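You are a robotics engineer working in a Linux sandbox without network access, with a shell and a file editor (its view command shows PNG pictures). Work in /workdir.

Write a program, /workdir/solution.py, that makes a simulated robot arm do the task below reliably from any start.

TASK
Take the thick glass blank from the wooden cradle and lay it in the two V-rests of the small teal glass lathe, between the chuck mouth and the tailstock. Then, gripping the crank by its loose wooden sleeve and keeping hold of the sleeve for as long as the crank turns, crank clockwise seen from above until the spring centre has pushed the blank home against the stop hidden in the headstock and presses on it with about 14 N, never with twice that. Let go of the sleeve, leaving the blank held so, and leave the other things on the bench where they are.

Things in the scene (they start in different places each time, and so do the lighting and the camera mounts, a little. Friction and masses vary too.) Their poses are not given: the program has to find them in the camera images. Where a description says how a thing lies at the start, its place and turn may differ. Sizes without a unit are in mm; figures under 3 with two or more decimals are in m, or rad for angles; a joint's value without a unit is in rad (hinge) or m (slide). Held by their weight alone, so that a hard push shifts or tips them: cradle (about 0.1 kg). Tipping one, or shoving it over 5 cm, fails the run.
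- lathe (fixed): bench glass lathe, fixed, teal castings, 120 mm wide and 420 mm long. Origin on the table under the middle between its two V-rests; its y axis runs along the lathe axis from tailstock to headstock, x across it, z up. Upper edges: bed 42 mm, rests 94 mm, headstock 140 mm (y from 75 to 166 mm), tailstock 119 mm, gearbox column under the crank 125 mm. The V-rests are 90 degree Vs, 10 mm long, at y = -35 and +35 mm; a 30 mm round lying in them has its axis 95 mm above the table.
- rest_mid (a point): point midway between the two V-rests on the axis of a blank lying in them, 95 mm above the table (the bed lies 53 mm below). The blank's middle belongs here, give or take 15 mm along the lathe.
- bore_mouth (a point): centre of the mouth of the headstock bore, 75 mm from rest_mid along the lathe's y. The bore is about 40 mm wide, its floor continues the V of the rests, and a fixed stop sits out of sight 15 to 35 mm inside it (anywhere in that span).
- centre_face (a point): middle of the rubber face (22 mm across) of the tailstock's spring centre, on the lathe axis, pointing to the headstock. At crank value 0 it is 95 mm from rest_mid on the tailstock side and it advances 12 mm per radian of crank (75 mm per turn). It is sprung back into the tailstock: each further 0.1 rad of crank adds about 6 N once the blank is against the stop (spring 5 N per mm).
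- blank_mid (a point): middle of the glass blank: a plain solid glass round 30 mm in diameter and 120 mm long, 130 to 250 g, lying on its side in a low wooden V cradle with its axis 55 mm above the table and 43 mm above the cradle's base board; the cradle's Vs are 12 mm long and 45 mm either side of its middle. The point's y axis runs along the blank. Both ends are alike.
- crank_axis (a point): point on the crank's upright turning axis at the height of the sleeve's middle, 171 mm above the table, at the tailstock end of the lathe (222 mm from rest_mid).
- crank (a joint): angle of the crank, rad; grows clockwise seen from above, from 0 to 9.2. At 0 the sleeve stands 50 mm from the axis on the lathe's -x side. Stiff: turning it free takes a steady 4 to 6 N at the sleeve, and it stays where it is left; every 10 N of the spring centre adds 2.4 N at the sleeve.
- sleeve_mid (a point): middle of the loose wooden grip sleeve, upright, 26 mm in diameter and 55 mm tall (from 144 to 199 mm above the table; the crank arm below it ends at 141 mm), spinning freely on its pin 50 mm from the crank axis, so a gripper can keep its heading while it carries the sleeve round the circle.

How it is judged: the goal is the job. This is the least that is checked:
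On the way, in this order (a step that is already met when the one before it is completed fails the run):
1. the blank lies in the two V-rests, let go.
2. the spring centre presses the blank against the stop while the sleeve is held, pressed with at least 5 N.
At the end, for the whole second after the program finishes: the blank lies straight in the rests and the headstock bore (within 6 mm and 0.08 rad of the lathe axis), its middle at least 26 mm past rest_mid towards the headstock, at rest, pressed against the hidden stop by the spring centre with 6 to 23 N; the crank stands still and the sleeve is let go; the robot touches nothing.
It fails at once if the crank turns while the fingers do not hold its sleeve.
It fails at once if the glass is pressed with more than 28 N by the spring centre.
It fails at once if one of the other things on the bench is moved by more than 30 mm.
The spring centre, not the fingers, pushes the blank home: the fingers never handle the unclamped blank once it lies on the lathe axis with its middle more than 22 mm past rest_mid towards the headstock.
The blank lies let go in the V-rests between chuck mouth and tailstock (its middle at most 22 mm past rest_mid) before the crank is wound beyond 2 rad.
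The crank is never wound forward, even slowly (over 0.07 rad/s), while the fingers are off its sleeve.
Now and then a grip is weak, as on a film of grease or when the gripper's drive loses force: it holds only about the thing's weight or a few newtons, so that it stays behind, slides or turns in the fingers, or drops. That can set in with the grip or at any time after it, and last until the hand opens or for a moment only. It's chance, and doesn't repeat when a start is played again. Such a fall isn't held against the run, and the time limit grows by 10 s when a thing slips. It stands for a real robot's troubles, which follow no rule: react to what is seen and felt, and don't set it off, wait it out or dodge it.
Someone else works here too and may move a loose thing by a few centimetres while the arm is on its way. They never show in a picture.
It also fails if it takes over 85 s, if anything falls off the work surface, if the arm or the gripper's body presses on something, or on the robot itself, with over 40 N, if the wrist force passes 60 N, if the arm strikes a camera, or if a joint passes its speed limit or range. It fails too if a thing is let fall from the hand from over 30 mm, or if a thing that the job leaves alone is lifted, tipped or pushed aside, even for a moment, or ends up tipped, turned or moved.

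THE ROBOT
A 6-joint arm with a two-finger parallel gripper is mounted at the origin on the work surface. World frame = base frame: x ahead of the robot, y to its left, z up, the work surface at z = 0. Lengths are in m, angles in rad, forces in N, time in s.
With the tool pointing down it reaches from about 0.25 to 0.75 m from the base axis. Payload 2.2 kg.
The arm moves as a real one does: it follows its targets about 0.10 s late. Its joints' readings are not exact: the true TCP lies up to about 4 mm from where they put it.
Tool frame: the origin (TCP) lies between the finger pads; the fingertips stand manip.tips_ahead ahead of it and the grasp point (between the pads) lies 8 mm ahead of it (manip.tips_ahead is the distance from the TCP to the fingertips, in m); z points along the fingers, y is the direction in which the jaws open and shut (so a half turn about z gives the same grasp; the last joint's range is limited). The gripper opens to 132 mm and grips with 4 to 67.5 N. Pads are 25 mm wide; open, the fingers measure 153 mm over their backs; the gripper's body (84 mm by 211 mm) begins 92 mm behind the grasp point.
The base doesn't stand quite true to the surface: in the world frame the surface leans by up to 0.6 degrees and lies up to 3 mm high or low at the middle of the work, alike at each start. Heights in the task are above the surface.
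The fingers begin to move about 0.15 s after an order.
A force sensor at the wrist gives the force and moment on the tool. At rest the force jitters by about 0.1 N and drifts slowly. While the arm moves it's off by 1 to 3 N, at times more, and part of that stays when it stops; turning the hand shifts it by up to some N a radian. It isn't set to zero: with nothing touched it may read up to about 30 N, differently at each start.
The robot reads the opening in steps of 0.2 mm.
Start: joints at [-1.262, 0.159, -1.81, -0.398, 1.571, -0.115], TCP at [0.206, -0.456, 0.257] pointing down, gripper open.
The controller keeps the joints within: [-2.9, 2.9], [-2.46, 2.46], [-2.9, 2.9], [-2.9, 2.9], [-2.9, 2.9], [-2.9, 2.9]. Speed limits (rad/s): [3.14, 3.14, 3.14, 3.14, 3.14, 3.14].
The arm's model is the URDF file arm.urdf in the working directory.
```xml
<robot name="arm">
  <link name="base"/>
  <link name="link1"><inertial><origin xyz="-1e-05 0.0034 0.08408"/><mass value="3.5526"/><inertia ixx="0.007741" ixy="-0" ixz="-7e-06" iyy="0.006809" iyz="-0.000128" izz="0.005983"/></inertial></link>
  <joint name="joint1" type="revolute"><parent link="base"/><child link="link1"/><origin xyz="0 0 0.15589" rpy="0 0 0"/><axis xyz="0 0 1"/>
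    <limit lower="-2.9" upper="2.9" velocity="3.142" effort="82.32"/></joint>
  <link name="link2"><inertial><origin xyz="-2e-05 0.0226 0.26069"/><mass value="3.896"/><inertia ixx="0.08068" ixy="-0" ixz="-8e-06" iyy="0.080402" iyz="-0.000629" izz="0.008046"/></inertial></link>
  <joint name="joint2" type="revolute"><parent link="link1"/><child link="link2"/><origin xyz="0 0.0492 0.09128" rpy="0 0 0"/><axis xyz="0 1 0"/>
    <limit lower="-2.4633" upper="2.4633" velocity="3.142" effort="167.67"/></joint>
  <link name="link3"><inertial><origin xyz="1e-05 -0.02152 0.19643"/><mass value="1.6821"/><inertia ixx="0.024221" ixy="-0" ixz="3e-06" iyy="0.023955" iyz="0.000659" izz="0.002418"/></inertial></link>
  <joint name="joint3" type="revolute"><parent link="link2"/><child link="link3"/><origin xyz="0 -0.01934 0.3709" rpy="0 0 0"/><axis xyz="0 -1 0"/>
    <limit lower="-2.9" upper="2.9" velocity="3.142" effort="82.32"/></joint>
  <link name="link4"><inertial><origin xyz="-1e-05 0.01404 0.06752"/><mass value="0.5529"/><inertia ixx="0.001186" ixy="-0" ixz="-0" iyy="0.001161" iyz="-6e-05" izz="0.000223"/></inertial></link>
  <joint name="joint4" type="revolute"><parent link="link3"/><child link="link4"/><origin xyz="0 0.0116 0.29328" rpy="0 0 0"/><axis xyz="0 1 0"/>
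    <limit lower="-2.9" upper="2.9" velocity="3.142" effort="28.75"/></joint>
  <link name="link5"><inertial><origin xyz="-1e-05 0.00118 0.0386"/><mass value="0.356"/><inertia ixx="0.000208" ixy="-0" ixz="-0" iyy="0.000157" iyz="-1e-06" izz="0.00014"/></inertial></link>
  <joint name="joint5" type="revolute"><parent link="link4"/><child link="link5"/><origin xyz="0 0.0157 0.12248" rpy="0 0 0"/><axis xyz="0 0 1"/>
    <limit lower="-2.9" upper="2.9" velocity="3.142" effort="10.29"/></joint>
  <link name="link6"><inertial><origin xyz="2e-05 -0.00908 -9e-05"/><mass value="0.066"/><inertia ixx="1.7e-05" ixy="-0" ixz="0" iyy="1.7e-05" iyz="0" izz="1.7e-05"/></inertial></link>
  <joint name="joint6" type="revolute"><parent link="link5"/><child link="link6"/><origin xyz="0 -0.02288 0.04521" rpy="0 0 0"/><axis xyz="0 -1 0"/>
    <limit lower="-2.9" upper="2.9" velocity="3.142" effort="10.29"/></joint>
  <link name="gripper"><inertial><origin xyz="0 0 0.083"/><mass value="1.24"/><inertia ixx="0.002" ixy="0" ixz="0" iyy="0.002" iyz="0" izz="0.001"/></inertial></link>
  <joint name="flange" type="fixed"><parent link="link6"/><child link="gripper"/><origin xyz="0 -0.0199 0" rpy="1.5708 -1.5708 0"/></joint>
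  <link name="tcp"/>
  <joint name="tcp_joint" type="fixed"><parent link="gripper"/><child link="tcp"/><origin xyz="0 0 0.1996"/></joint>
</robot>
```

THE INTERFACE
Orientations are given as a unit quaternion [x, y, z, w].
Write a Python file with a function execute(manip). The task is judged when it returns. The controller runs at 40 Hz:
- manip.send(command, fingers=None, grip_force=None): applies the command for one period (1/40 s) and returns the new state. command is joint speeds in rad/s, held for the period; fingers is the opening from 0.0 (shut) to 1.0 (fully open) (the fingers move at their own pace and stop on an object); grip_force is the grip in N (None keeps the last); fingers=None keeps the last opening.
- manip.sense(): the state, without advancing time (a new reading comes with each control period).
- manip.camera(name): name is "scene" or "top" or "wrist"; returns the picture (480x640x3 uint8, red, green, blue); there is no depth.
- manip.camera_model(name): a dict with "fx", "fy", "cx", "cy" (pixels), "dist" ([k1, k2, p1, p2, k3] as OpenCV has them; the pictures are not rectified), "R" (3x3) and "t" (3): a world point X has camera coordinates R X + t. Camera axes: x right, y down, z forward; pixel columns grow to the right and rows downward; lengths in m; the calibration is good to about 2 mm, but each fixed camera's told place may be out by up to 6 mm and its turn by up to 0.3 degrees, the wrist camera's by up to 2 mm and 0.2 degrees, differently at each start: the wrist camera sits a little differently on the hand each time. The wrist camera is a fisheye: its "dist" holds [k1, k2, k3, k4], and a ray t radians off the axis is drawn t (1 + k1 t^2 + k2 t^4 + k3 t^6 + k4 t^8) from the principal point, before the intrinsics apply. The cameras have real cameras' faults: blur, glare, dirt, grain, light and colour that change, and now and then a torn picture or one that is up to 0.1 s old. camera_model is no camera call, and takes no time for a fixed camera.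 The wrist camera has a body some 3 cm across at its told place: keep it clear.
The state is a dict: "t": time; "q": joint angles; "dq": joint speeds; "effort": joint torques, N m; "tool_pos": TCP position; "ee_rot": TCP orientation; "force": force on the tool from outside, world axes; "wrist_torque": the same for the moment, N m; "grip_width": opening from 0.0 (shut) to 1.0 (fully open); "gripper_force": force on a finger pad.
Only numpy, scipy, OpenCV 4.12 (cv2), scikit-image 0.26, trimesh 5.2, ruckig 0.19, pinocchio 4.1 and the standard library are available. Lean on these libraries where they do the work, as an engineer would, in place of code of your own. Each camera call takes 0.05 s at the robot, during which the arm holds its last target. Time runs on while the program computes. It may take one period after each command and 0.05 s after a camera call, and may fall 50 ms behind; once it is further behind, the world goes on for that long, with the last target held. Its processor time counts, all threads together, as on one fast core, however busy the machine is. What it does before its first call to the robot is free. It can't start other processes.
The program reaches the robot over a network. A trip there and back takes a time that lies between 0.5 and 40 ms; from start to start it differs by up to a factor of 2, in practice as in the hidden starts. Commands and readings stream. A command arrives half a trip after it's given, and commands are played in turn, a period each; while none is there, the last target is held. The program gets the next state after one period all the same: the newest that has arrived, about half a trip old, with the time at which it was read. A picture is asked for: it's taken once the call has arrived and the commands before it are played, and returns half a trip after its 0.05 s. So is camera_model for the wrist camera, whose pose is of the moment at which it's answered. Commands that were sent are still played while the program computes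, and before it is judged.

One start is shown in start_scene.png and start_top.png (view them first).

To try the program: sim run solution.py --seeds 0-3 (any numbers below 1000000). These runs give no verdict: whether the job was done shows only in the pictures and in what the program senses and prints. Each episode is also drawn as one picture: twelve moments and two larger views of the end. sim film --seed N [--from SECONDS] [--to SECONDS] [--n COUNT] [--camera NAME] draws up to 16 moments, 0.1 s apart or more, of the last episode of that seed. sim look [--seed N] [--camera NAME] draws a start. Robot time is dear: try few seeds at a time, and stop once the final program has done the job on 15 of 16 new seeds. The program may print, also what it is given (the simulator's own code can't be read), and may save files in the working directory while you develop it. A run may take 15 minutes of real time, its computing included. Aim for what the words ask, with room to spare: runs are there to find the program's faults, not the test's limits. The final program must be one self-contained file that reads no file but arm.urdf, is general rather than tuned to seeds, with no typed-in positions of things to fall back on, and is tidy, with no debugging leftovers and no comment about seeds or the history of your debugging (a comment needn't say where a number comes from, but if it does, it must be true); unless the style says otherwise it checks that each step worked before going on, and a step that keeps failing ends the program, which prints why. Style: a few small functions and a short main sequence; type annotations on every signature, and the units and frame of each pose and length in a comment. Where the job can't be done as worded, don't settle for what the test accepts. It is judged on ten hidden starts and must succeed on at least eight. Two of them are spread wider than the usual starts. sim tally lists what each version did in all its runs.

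View /workdir/start_scene.png

View /workdir/start_top.png

```bash
cd /workdir; ls -la; sim --help; nproc; python --version; cat arm.urdf | head -50
```

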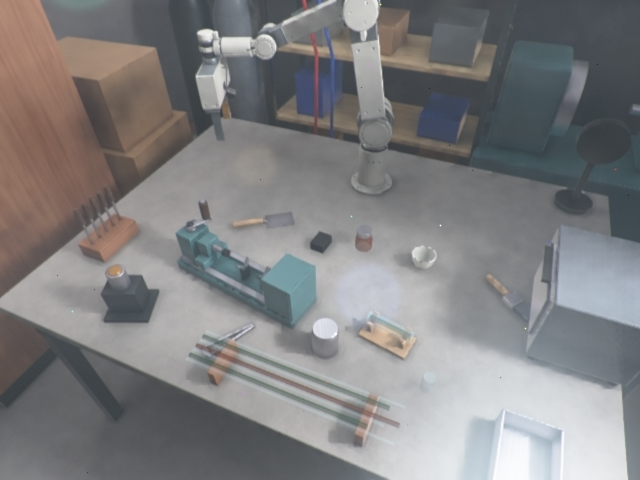

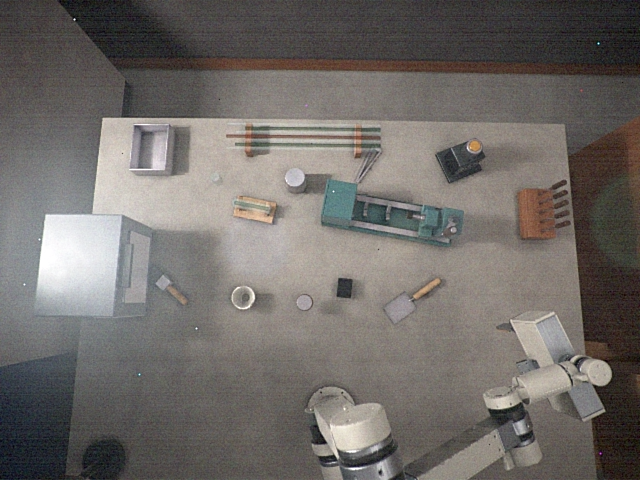

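```text
total 872
drwxr-xr-x  3 agent agent   4096 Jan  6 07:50 .
drwxr-xr-x 23 root  root    4096 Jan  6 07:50 ..
-rw-r--r--  1 agent agent   3021 Jan  1  1970 arm.urdf
drwxr-xr-x  2 agent agent   4096 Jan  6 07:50 pics
-rw-r--r--  1 agent agent 334964 Jan  1  1970 start_scene.png
-rw-r--r--  1 agent agent 537116 Jan  1  1970 start_top.png
usage: sim [-h] {run,look,film,tally} ...

positional arguments:
  {run,look,film,tally}

options:
  -h, --help            show this help message and exit
4
Python 3.13.15
<robot name="arm">
  <link name="base"/>
  <link name="link1"><inertial><origin xyz="-1e-05 0.0034 0.08408"/><mass value="3.5526"/><inertia ixx="0.007741" ixy="-0" ixz="-7e-06" iyy="0.006809" iyz="-0.000128" izz="0.005983"/></inertial></link>
  <joint name="joint1" type="revolute"><parent link="base"/><child link="link1"/><origin xyz="0 0 0.15589" rpy="0 0 0"/><axis xyz="0 0 1"/>
    <limit lower="-2.9" upper="2.9" velocity="3.142" effort="82.32"/></joint>
  <link name="link2"><inertial><origin xyz="-2e-05 0.0226 0.26069"/><mass value="3.896"/><inertia ixx="0.08068" ixy="-0" ixz="-8e-06" iyy="0.080402" iyz="-0.000629" izz="0.008046"/></inertial></link>
  <joint name="joint2" type="revolute"><parent link="link1"/><child link="link2"/><origin xyz="0 0.0492 0.09128" rpy="0 0 0"/><axis xyz="0 1 0"/>
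    <limit lower="-2.4633" upper="2.4633" velocity="3.142" effort="167.67"/></joint>
  <link name="link3"><inertial><origin xyz="1e-05 -0.02152 0.19643"/><mass value="1.6821"/><inertia ixx="0.024221" ixy="-0" ixz="3e-06" iyy="0.023955" iyz="0.000659" izz="0.002418"/></inertial></link>
  <joint name="joint3" type="revolute"><parent link="link2"/><child link="link3"/><origin xyz="0 -0.01934 0.3709" rpy="0 0 0"/><axis xyz="0 -1 0"/>
    <limit lower="-2.9" upper="2.9" velocity="3.142" effort="82.32"/></joint>
  <link name="link4"><inertial><origin xyz="-1e-05 0.01404 0.06752"/><mass value="0.5529"/><inertia ixx="0.001186" ixy="-0" ixz="-0" iyy="0.001161" iyz="-6e-05" izz="0.000223"/></inertial></link>
  <joint name="joint4" type="revolute"><parent link="link3"/><child link="link4"/><origin xyz="0 0.0116 0.29328" rpy="0 0 0"/><axis xyz="0 1 0"/>
    <limit lower="-2.9" upper="2.9" velocity="3.142" effort="28.75"/></joint>
  <link name="link5"><inertial><origin xyz="-1e-05 0.00118 0.0386"/><mass value="0.356"/><inertia ixx="0.000208" ixy="-0" ixz="-0" iyy="0.000157" iyz="-1e-06" izz="0.00014"/></inertial></link>
  <joint name="joint5" type="revolute"><parent link="link4"/><child link="link5"/><origin xyz="0 0.0157 0.12248" rpy="0 0 0"/><axis xyz="0 0 1"/>
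    <limit lower="-2.9" upper="2.9" velocity="3.142" effort="10.29"/></joint>
  <link name="link6"><inertial><origin xyz="2e-05 -0.00908 -9e-05"/><mass value="0.066"/><inertia ixx="1.7e-05" ixy="-0" ixz="0" iyy="1.7e-05" iyz="0" izz="1.7e-05"/></inertial></link>
  <joint name="joint6" type="revolute"><parent link="link5"/><child link="link6"/><origin xyz="0 -0.02288 0.04521" rpy="0 0 0"/><axis xyz="0 -1 0"/>
    <limit lower="-2.9" upper="2.9" velocity="3.142" effort="10.29"/></joint>
  <link name="gripper"><inertial><origin xyz="0 0 0.083"/><mass value="1.24"/><inertia ixx="0.002" ixy="0" ixz="0" iyy="0.002" iyz="0" izz="0.001"/></inertial></link>
  <joint name="flange" type="fixed"><parent link="link6"/><child link="gripper"/><origin xyz="0 -0.0199 0" rpy="1.5708 -1.5708 0"/></joint>
  <link name="tcp"/>
  <joint name="tcp_joint" type="fixed"><parent link="gripper"/><child link="tcp"/><origin xyz="0 0 0.1996"/></joint>
</robot>
```

```bash
cd /workdir; for c in run look film tally; do sim $c --help; done; ls pics; for s in 0 1 2; do sim look --seed $s --camera top; done; sim look --seed 0 --camera wrist
```

```text
usage: sim run [-h] [--seeds SEEDS] [--film] program

positional arguments:
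  program

options:
  -h, --help     show this help message and exit
  --seeds SEEDS
  --film
usage: sim look [-h] [--seed SEED] [--camera CAMERA]

options:
  -h, --help       show this help message and exit
  --seed SEED
  --camera CAMERA
usage: sim film [-h] [--seed SEED] [--from START] [--to STOP] [--n N]
                [--camera CAMERA]

options:
  -h, --help       show this help message and exit
  --seed SEED
  --from START
  --to STOP
  --n N
  --camera CAMERA
usage: sim tally [-h] [program]

positional arguments:
  program

options:
  -h, --help  show this help message and exit
picture: /workdir/pics/look_1.png
picture: /workdir/pics/look_2.png
picture: /workdir/pics/look_3.png
picture: /workdir/pics/look_4.png
```

View /workdir/pics/look_1.png

View /workdir/pics/look_2.png

View /workdir/pics/look_3.png

View /workdir/pics/look_4.png

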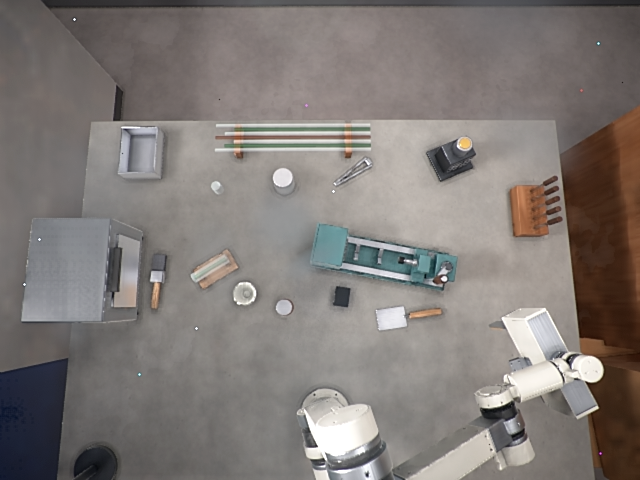

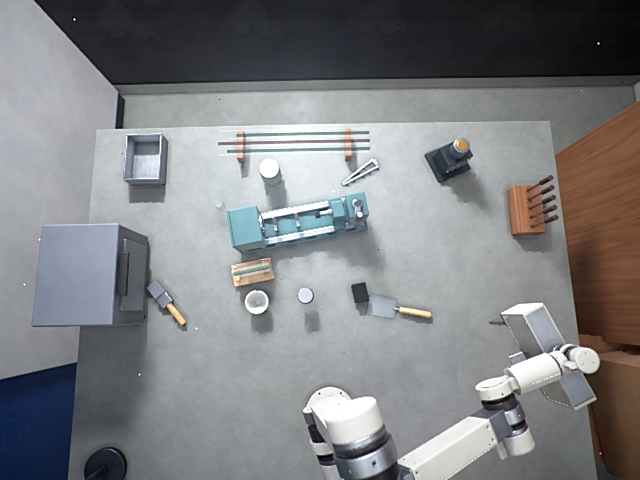

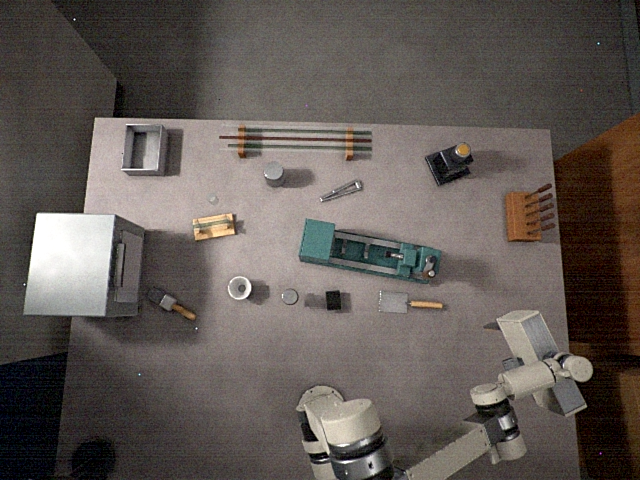

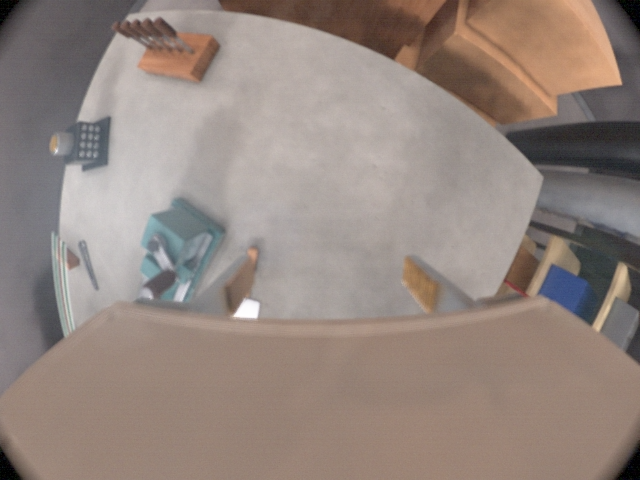

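```bash
cd /workdir; mkdir -p dev data; cat > dev/probe0.py <<'E'
import numpy as np, pickle, time
def execute(manip):
    np.set_printoptions(precision=4, suppress=True)
    print(dir(manip), manip.tips_ahead)
    s=manip.sense(); print(s)
    out={'s':s}
    for c in ['top','scene','wrist']:
        m=manip.camera_model(c); print(c,m)
        out[c]=(m,[manip.camera(c) for _ in range(3)])
        print(manip.sense()['t'])
    pickle.dump(out,open('data/p0_%d.pkl'%int(time.time()*1000),'wb'))
E
sim run dev/probe0.py --seeds 0; ls data
```

```text
seed 0: ran (1.77 s)
  peaks (forces smoothed over 0.04 s; joint_speed as a share of its limit): {'wrist_N': 0.02, 'joint_speed': 0.0}
  printed:
    ['PlanningError', '__class__', '__delattr__', '__dict__', '__dir__', '__doc__', '__eq__', '__format__', '__ge__', '__getattribute__', '__getstate__', '__gt__', '__hash__', '__init__', '__init_subclass__', '__le__', '__lt__', '__module__', '__ne__', '__new__', '__reduce__', '__reduce_ex__', '__repr__', '__setattr__', '__sizeof__', '__str__', '__subclasshook__', '__weakref__', 'camera', 'camera_model', 'send', 'sense', 'tips_ahead'] 0.019
    {'t': 0.0, 'q': array([-1.2616,  0.1595, -1.8106, -0.3971,  1.5708, -0.1146]), 'dq': array([ 0.0008, -0.0003, -0.0006, -0.0009, -0.0012, -0.0003]), 'effort': array([ -0.0179, -23.0148,  11.7234,  -2.9724,  -0.0088,   0.0032]), 'tool_pos': array([ 0.2055, -0.4553,  0.2566]), 'ee_rot': array([ 0.84  , -0.5426, -0.0008, -0.0007]), 'force': array([  8.91  ,  17.2628, -28.9239]), 'wrist_torque': array([ 0.5428, -0.0322,  0.1492]), 'gripper_force': 0.0, 'grip_width': 1.0006044122091267}
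    top {'fx': 392.58, 'fy': 392.03, 'cx': 317.79, 'cy': 239.69, 'dist': array([-0.0553,  0.0612, -0.0003,  0.0012, -0.0208]), 'R': array([[-0.0073, -0.9999,  0.0077],
           [-0.9858,  0.0059, -0.1676],
           [ 0.1675, -0.0088, -0.9858]]), 't': array([0.0245, 0.529 , 1.1752])}
    0.1583
    scene {'fx': 435.75, 'fy': 434.58, 'cx': 321.75, 'cy': 248.39, 'dist': array([-0.0518,  0.0537,  0.0002,  0.0013, -0.0175]), 'R': array([[-0.4147,  0.91  , -0.0002],
           [ 0.6551,  0.2983, -0.6942],
           [-0.6316, -0.288 , -0.7198]]), 't': array([ 0.1731, -0.2603,  1.5727])}
    0.3083
    wrist {'fx': 247.98000000000002, 'fy': 248.108, 'cx': 318.444, 'cy': 239.408, 'dist': array([-0.0232,  0.0014, -0.0012, -0.0002]), 'R': array([[-0.9123, -0.4096, -0.0004],
           [-0.3988,  0.888 ,  0.2289],
           [-0.0934,  0.209 , -0.9735]]), 't': array([0.01  , 0.4557, 0.5548])}
    0.4667
1 run
p0_1799221934457.pkl
```

```bash
cd /workdir; for s in 3 4 5 6 7 8 9 10 11 12 13 14; do sim look --seed $s --camera top; done >/dev/null; python -c "
import cv2,numpy as np
ims=[cv2.imread('pics/look_%d.png'%i)[100:360,110:530] for i in range(5,17)]
g=np.vstack([np.hstack(ims[i*3:i*3+3]) for i in range(4)])
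cv2.imwrite('data/g.png',cv2.resize(g,None,fx=1.4,fy=1.4,interpolation=cv2.INTER_CUBIC))"
```

View /workdir/data/g.png

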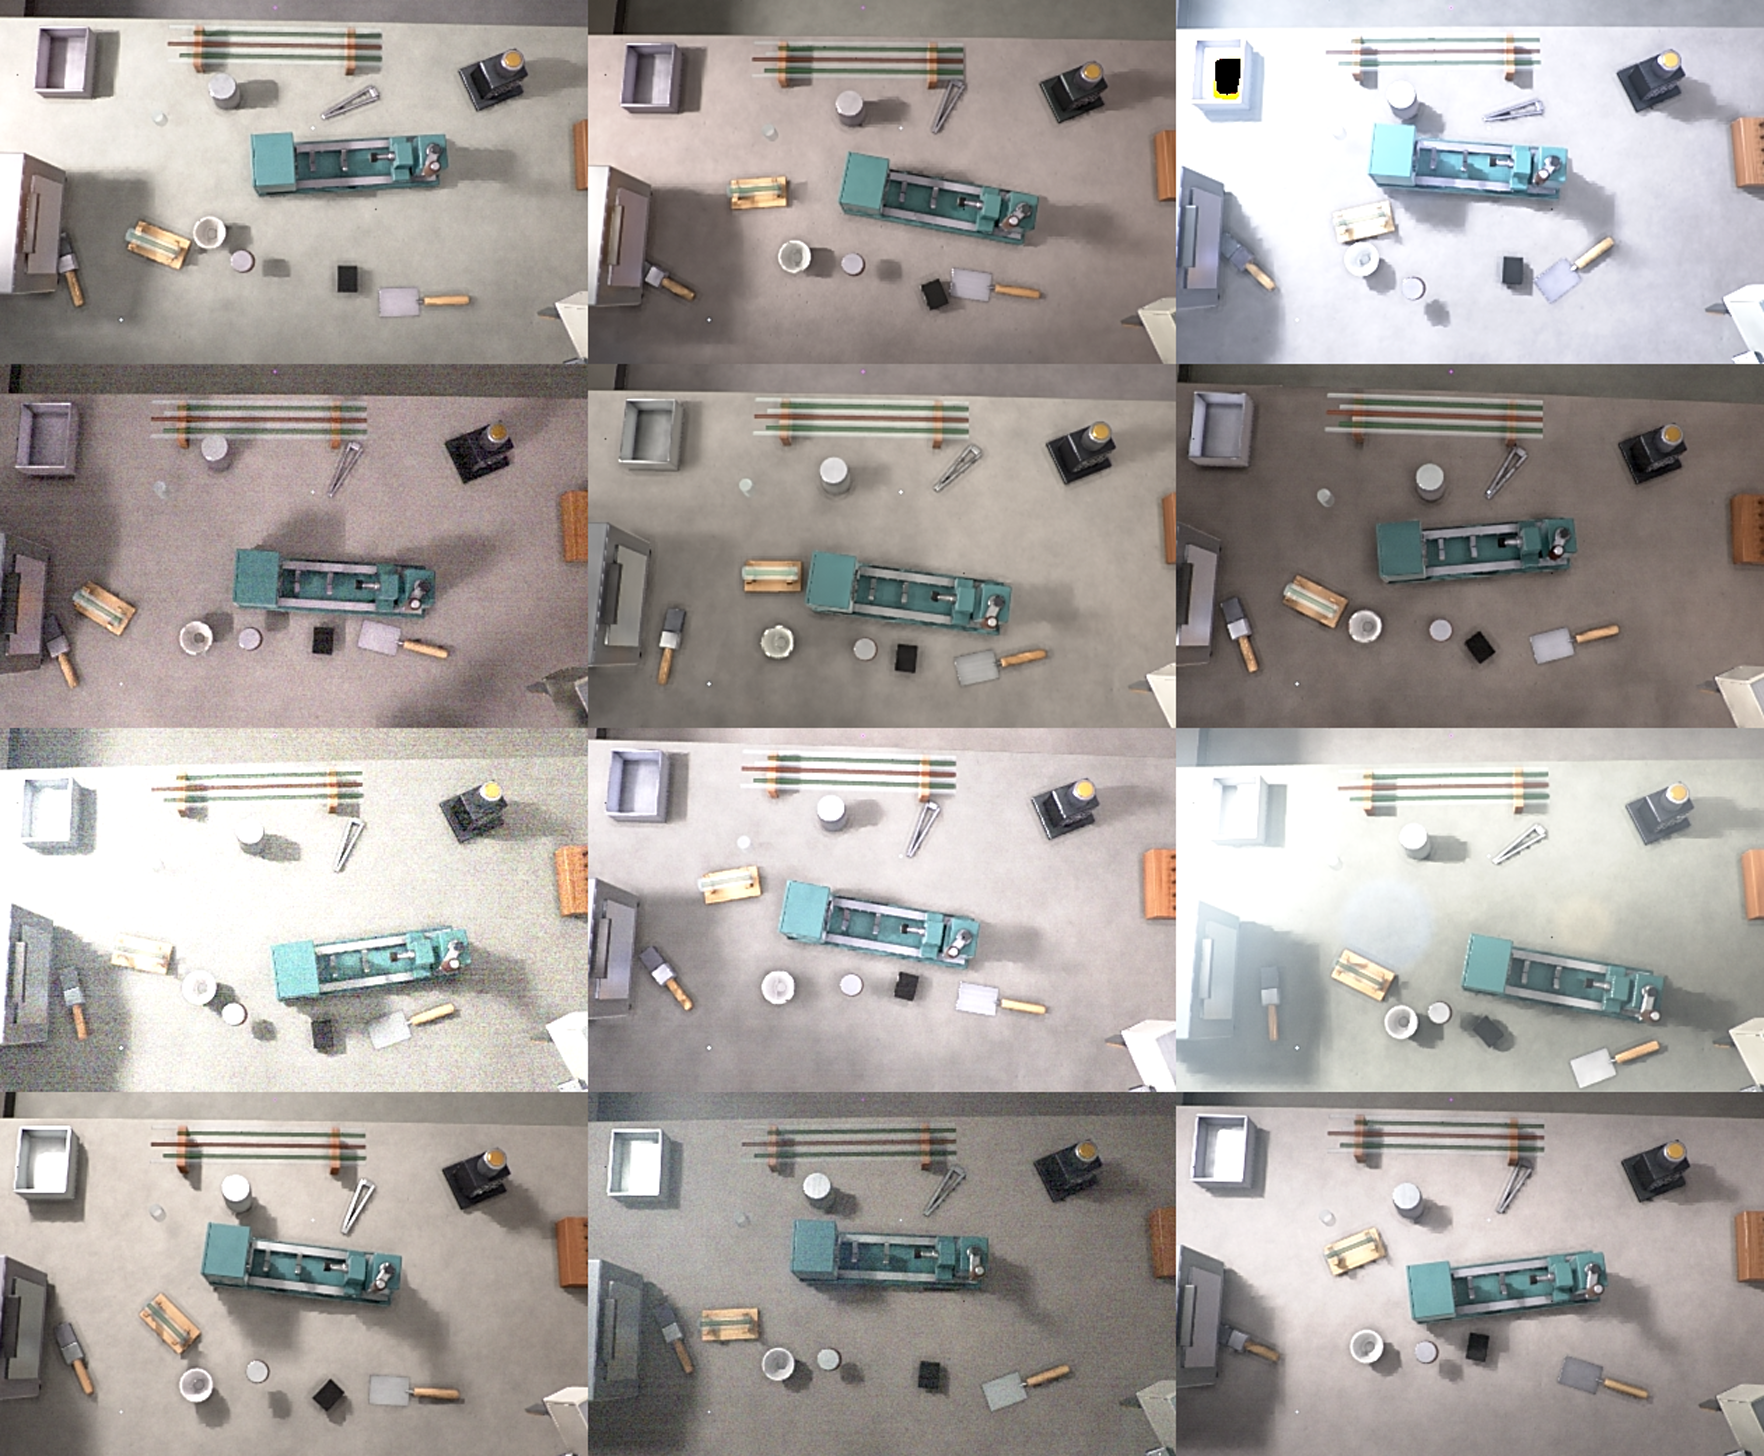

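```bash
cd /workdir; cat > dev/lib.txt <<'E'
import numpy as np, pickle, time, cv2
import pinocchio as pin
DT=1/40
MODEL=pin.buildModelFromUrdf('arm.urdf'); DATA=MODEL.createData(); TCP=MODEL.getFrameId('tcp')
def fk(q):
    pin.framesForwardKinematics(MODEL,DATA,q); return DATA.oMf[TCP].copy()
def down(yaw):
    c,s=np.cos(yaw),np.sin(yaw); return np.array([[c,s,0],[s,-c,0],[0,0,-1.]])
def ik(p,q):
    q=q.copy(); R=down(p[3])
    for _ in range(3):
        M=fk(q); e=np.r_[p[:3]-M.translation, pin.log3(R@M.rotation.T)]
        q+=np.linalg.solve(pin.computeFrameJacobian(MODEL,DATA,q,TCP,pin.LOCAL_WORLD_ALIGNED),e)
    return q
class Arm:
    def __init__(s,m):
        s.m=m; s.s=m.sense(); s.q=s.s['q'].copy(); M=fk(s.q); s.p=np.r_[M.translation,np.arctan2(M.rotation[1,0],M.rotation[0,0])]; s.log=[]
    def step(s,p,**k):
        q=ik(p,s.q); s.s=s.m.send((q-s.q)/DT,**k); s.q=q; s.p=np.array(p); s.log.append((s.p.copy(),s.q.copy(),s.s))
    def move(s,p,v=0.3,**k):
        p=np.array(p,float); a=s.p.copy(); T=max(0.4,1.6*np.linalg.norm(p[:3]-a[:3])/v,1.2*abs(p[3]-a[3])); n=int(T/DT)
        for i in range(1,n+1):
            u=i/n; s.step(a+(p-a)*u**3*(10-15*u+6*u*u),**k)
    def wait(s,T,**k):
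        for _ in range(int(T/DT)): s.step(s.p,**k)
E
python - <<'E'
import pickle,glob,numpy as np,cv2
d=pickle.load(open(glob.glob('data/p0_*')[0],'rb')); m=d['top'][0]
K=np.array([[m['fx'],0,m['cx']],[0,m['fy'],m['cy']],[0,0,1]])
def bp(u,v,z):
    r=cv2.undistortPoints(np.array([[[u,v]]],float),K,m['dist'])[0,0]; r=m['R'].T@np.r_[r,1]; c=-m['R'].T@m['t']; return c+r*(z-c[2])/r[2]
print(bp(213,268,.055),bp(192,279,.055),bp(228,257,.055),bp(329,246,.14),bp(438,281,.199),bp(446,263,.15),bp(378,258,.095))
E
```

```text
[0.44156051 0.34148757 0.055     ] [0.40825625 0.40455614 0.055     ] [0.47517118 0.29651    0.055     ] [ 0.49444151 -0.0099971   0.14      ] [ 0.38854341 -0.2986154   0.199     ] [ 0.44208909 -0.33976287  0.15      ] [ 0.46444211 -0.15631158  0.095     ]
```

```bash
cd /workdir; cat dev/lib.txt > dev/probe1.py; cat >> dev/probe1.py <<'E'
def execute(manip):
    np.set_printoptions(precision=4, suppress=True)
    a=Arm(manip); shots=[]
    def shot():
        a.wait(0.35); shots.append((a.p.copy(),a.s,manip.camera_model('wrist'),[manip.camera('wrist') for _ in range(2)]))
        print(a.p,a.s['tool_pos']-a.p[:3],a.s['force'],a.s['wrist_torque'])
    h=1.414; ey=np.array([np.cos(h),np.sin(h)]); ex=np.array([ey[1],-ey[0]]); o=np.array([0.476,-0.125])
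    def L(x,y,z,yaw): return np.r_[o+x*ex+y*ey,z,h+yaw]
    a.move(np.r_[a.p[:2],0.3,a.p[3]])
    for p in [L(0,-0.2,0.28,-np.pi),L(-0.05,-0.2,0.235,-np.pi),L(0,-0.05,0.25,-np.pi),L(0,0.0,0.17,-np.pi),L(-0.1,-0.05,0.25,-np.pi/2),L(-0.1,-0.22,0.25,-np.pi/2),L(0.05,-0.05,0.25,-np.pi/2),L(0,-0.25,0.25,0),L(0,-0.08,0.25,0),L(0,0.0,0.17,0),L(0,0.1,0.25,0),
       [0.44,0.34,0.25,2.126],[0.44,0.34,0.17,2.126],[0.44,0.34,0.11,2.126],[0.44,0.34,0.17,2.126-1.57],[0.40,0.315,0.15,2.126-1.57]]:
        a.move(p,v=0.4); shot()
    pickle.dump((shots,a.log),open('data/p1.pkl','wb'))
E
sim run dev/probe1.py --seeds 0; python -c "
import pickle,cv2,numpy as np
sh,_=pickle.load(open('data/p1.pkl','rb'))
ims=[s[3][0][:340,:,::-1] for s in sh]
for k in range(2): cv2.imwrite('data/g%d.png'%k,cv2.resize(np.vstack([np.hstack(ims[k*8+i*2:k*8+i*2+2]) for i in range(4)]),None,fx=1.3,fy=1.3,interpolation=cv2.INTER_CUBIC))"
```

View /workdir/data/g0.png

View /workdir/data/g1.png

```text
seed 0: ran (22.58 s)
  peaks (forces smoothed over 0.04 s; joint_speed as a share of its limit): {'wrist_N': 3.77, 'joint_speed': 0.61}
  printed:
    [ 0.4448 -0.3225  0.28   -1.7276] [-0.001  -0.0004  0.0012] [  9.4657  17.1837 -29.2629] [ 0.7077 -0.0669  0.1956]
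    [ 0.3954 -0.3147  0.235  -1.7276] [ 0.0026 -0.0001  0.0014] [  9.667   16.9952 -29.1745] [ 0.7139 -0.0699  0.185 ]
    [ 0.4682 -0.1744  0.25   -1.7276] [-0.0005 -0.0016  0.0021] [  9.2237  17.0547 -29.1509] [ 0.7112 -0.0497  0.1893]
    [ 0.476  -0.125   0.17   -1.7276] [ 0.0018 -0.0006  0.0019] [  9.3994  16.9817 -29.3731] [ 0.7032 -0.0609  0.1872]
    [ 0.3694 -0.1588  0.25   -0.1568] [ 0.0007 -0.0001  0.0008] [  7.6423  17.2067 -29.0631] [ 0.3539 -0.1433 -0.0003]
    [ 0.3429 -0.3267  0.25   -0.1568] [-0.0007  0.      0.0011] [  7.7895  17.5976 -28.8665] [ 0.3461 -0.164  -0.0113]
    [ 0.5176 -0.1822  0.25   -0.1568] [-0.0002 -0.0009  0.0005] [  7.1639  16.5506 -28.93  ] [ 0.323  -0.1331  0.006 ]
    [ 0.437  -0.3719  0.25    1.414 ] [0.0007 0.0002 0.0011] [  7.4087  15.1292 -29.0269] [ 0.4366 -0.5051 -0.1568]
    [ 0.4635 -0.204   0.25    1.414 ] [ 0.0001 -0.0018  0.0003] [  7.5052  14.8531 -29.2055] [ 0.4187 -0.5151 -0.1768]
    [ 0.476 -0.125  0.17   1.414] [0.0005 0.0002 0.0023] [  7.1607  15.4109 -28.8717] [ 0.4474 -0.5077 -0.1674]
    [ 0.4916 -0.0262  0.25    1.414 ] [-0.0003 -0.0002 -0.0019] [  7.5362  14.9062 -29.2561] [ 0.4115 -0.5212 -0.1739]
    [0.44  0.34  0.25  2.126] [0.0001 0.0002 0.0013] [  8.1529  14.4722 -28.7736] [ 0.6172 -0.5422 -0.1036]
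    [0.44  0.34  0.17  2.126] [0.0014 0.001  0.0013] [  8.4495  14.7194 -29.0942] [ 0.608  -0.5569 -0.1126]
    [0.44  0.34  0.11  2.126] [0.0006 0.0005 0.0018] [  8.5888  14.7851 -29.0019] [ 0.6145 -0.5539 -0.1103]
    [0.44  0.34  0.17  0.556] [0.0003 0.0003 0.0003] [  7.0952  16.0445 -29.1515] [ 0.3036 -0.3246 -0.1174]
    [0.4   0.315 0.15  0.556] [0.0014 0.0012 0.0022] [  7.1913  16.1716 -28.8308] [ 0.3227 -0.3364 -0.0972]
seed 0 drawn, picture: /workdir/pics/film_2_0.png
1 run
```

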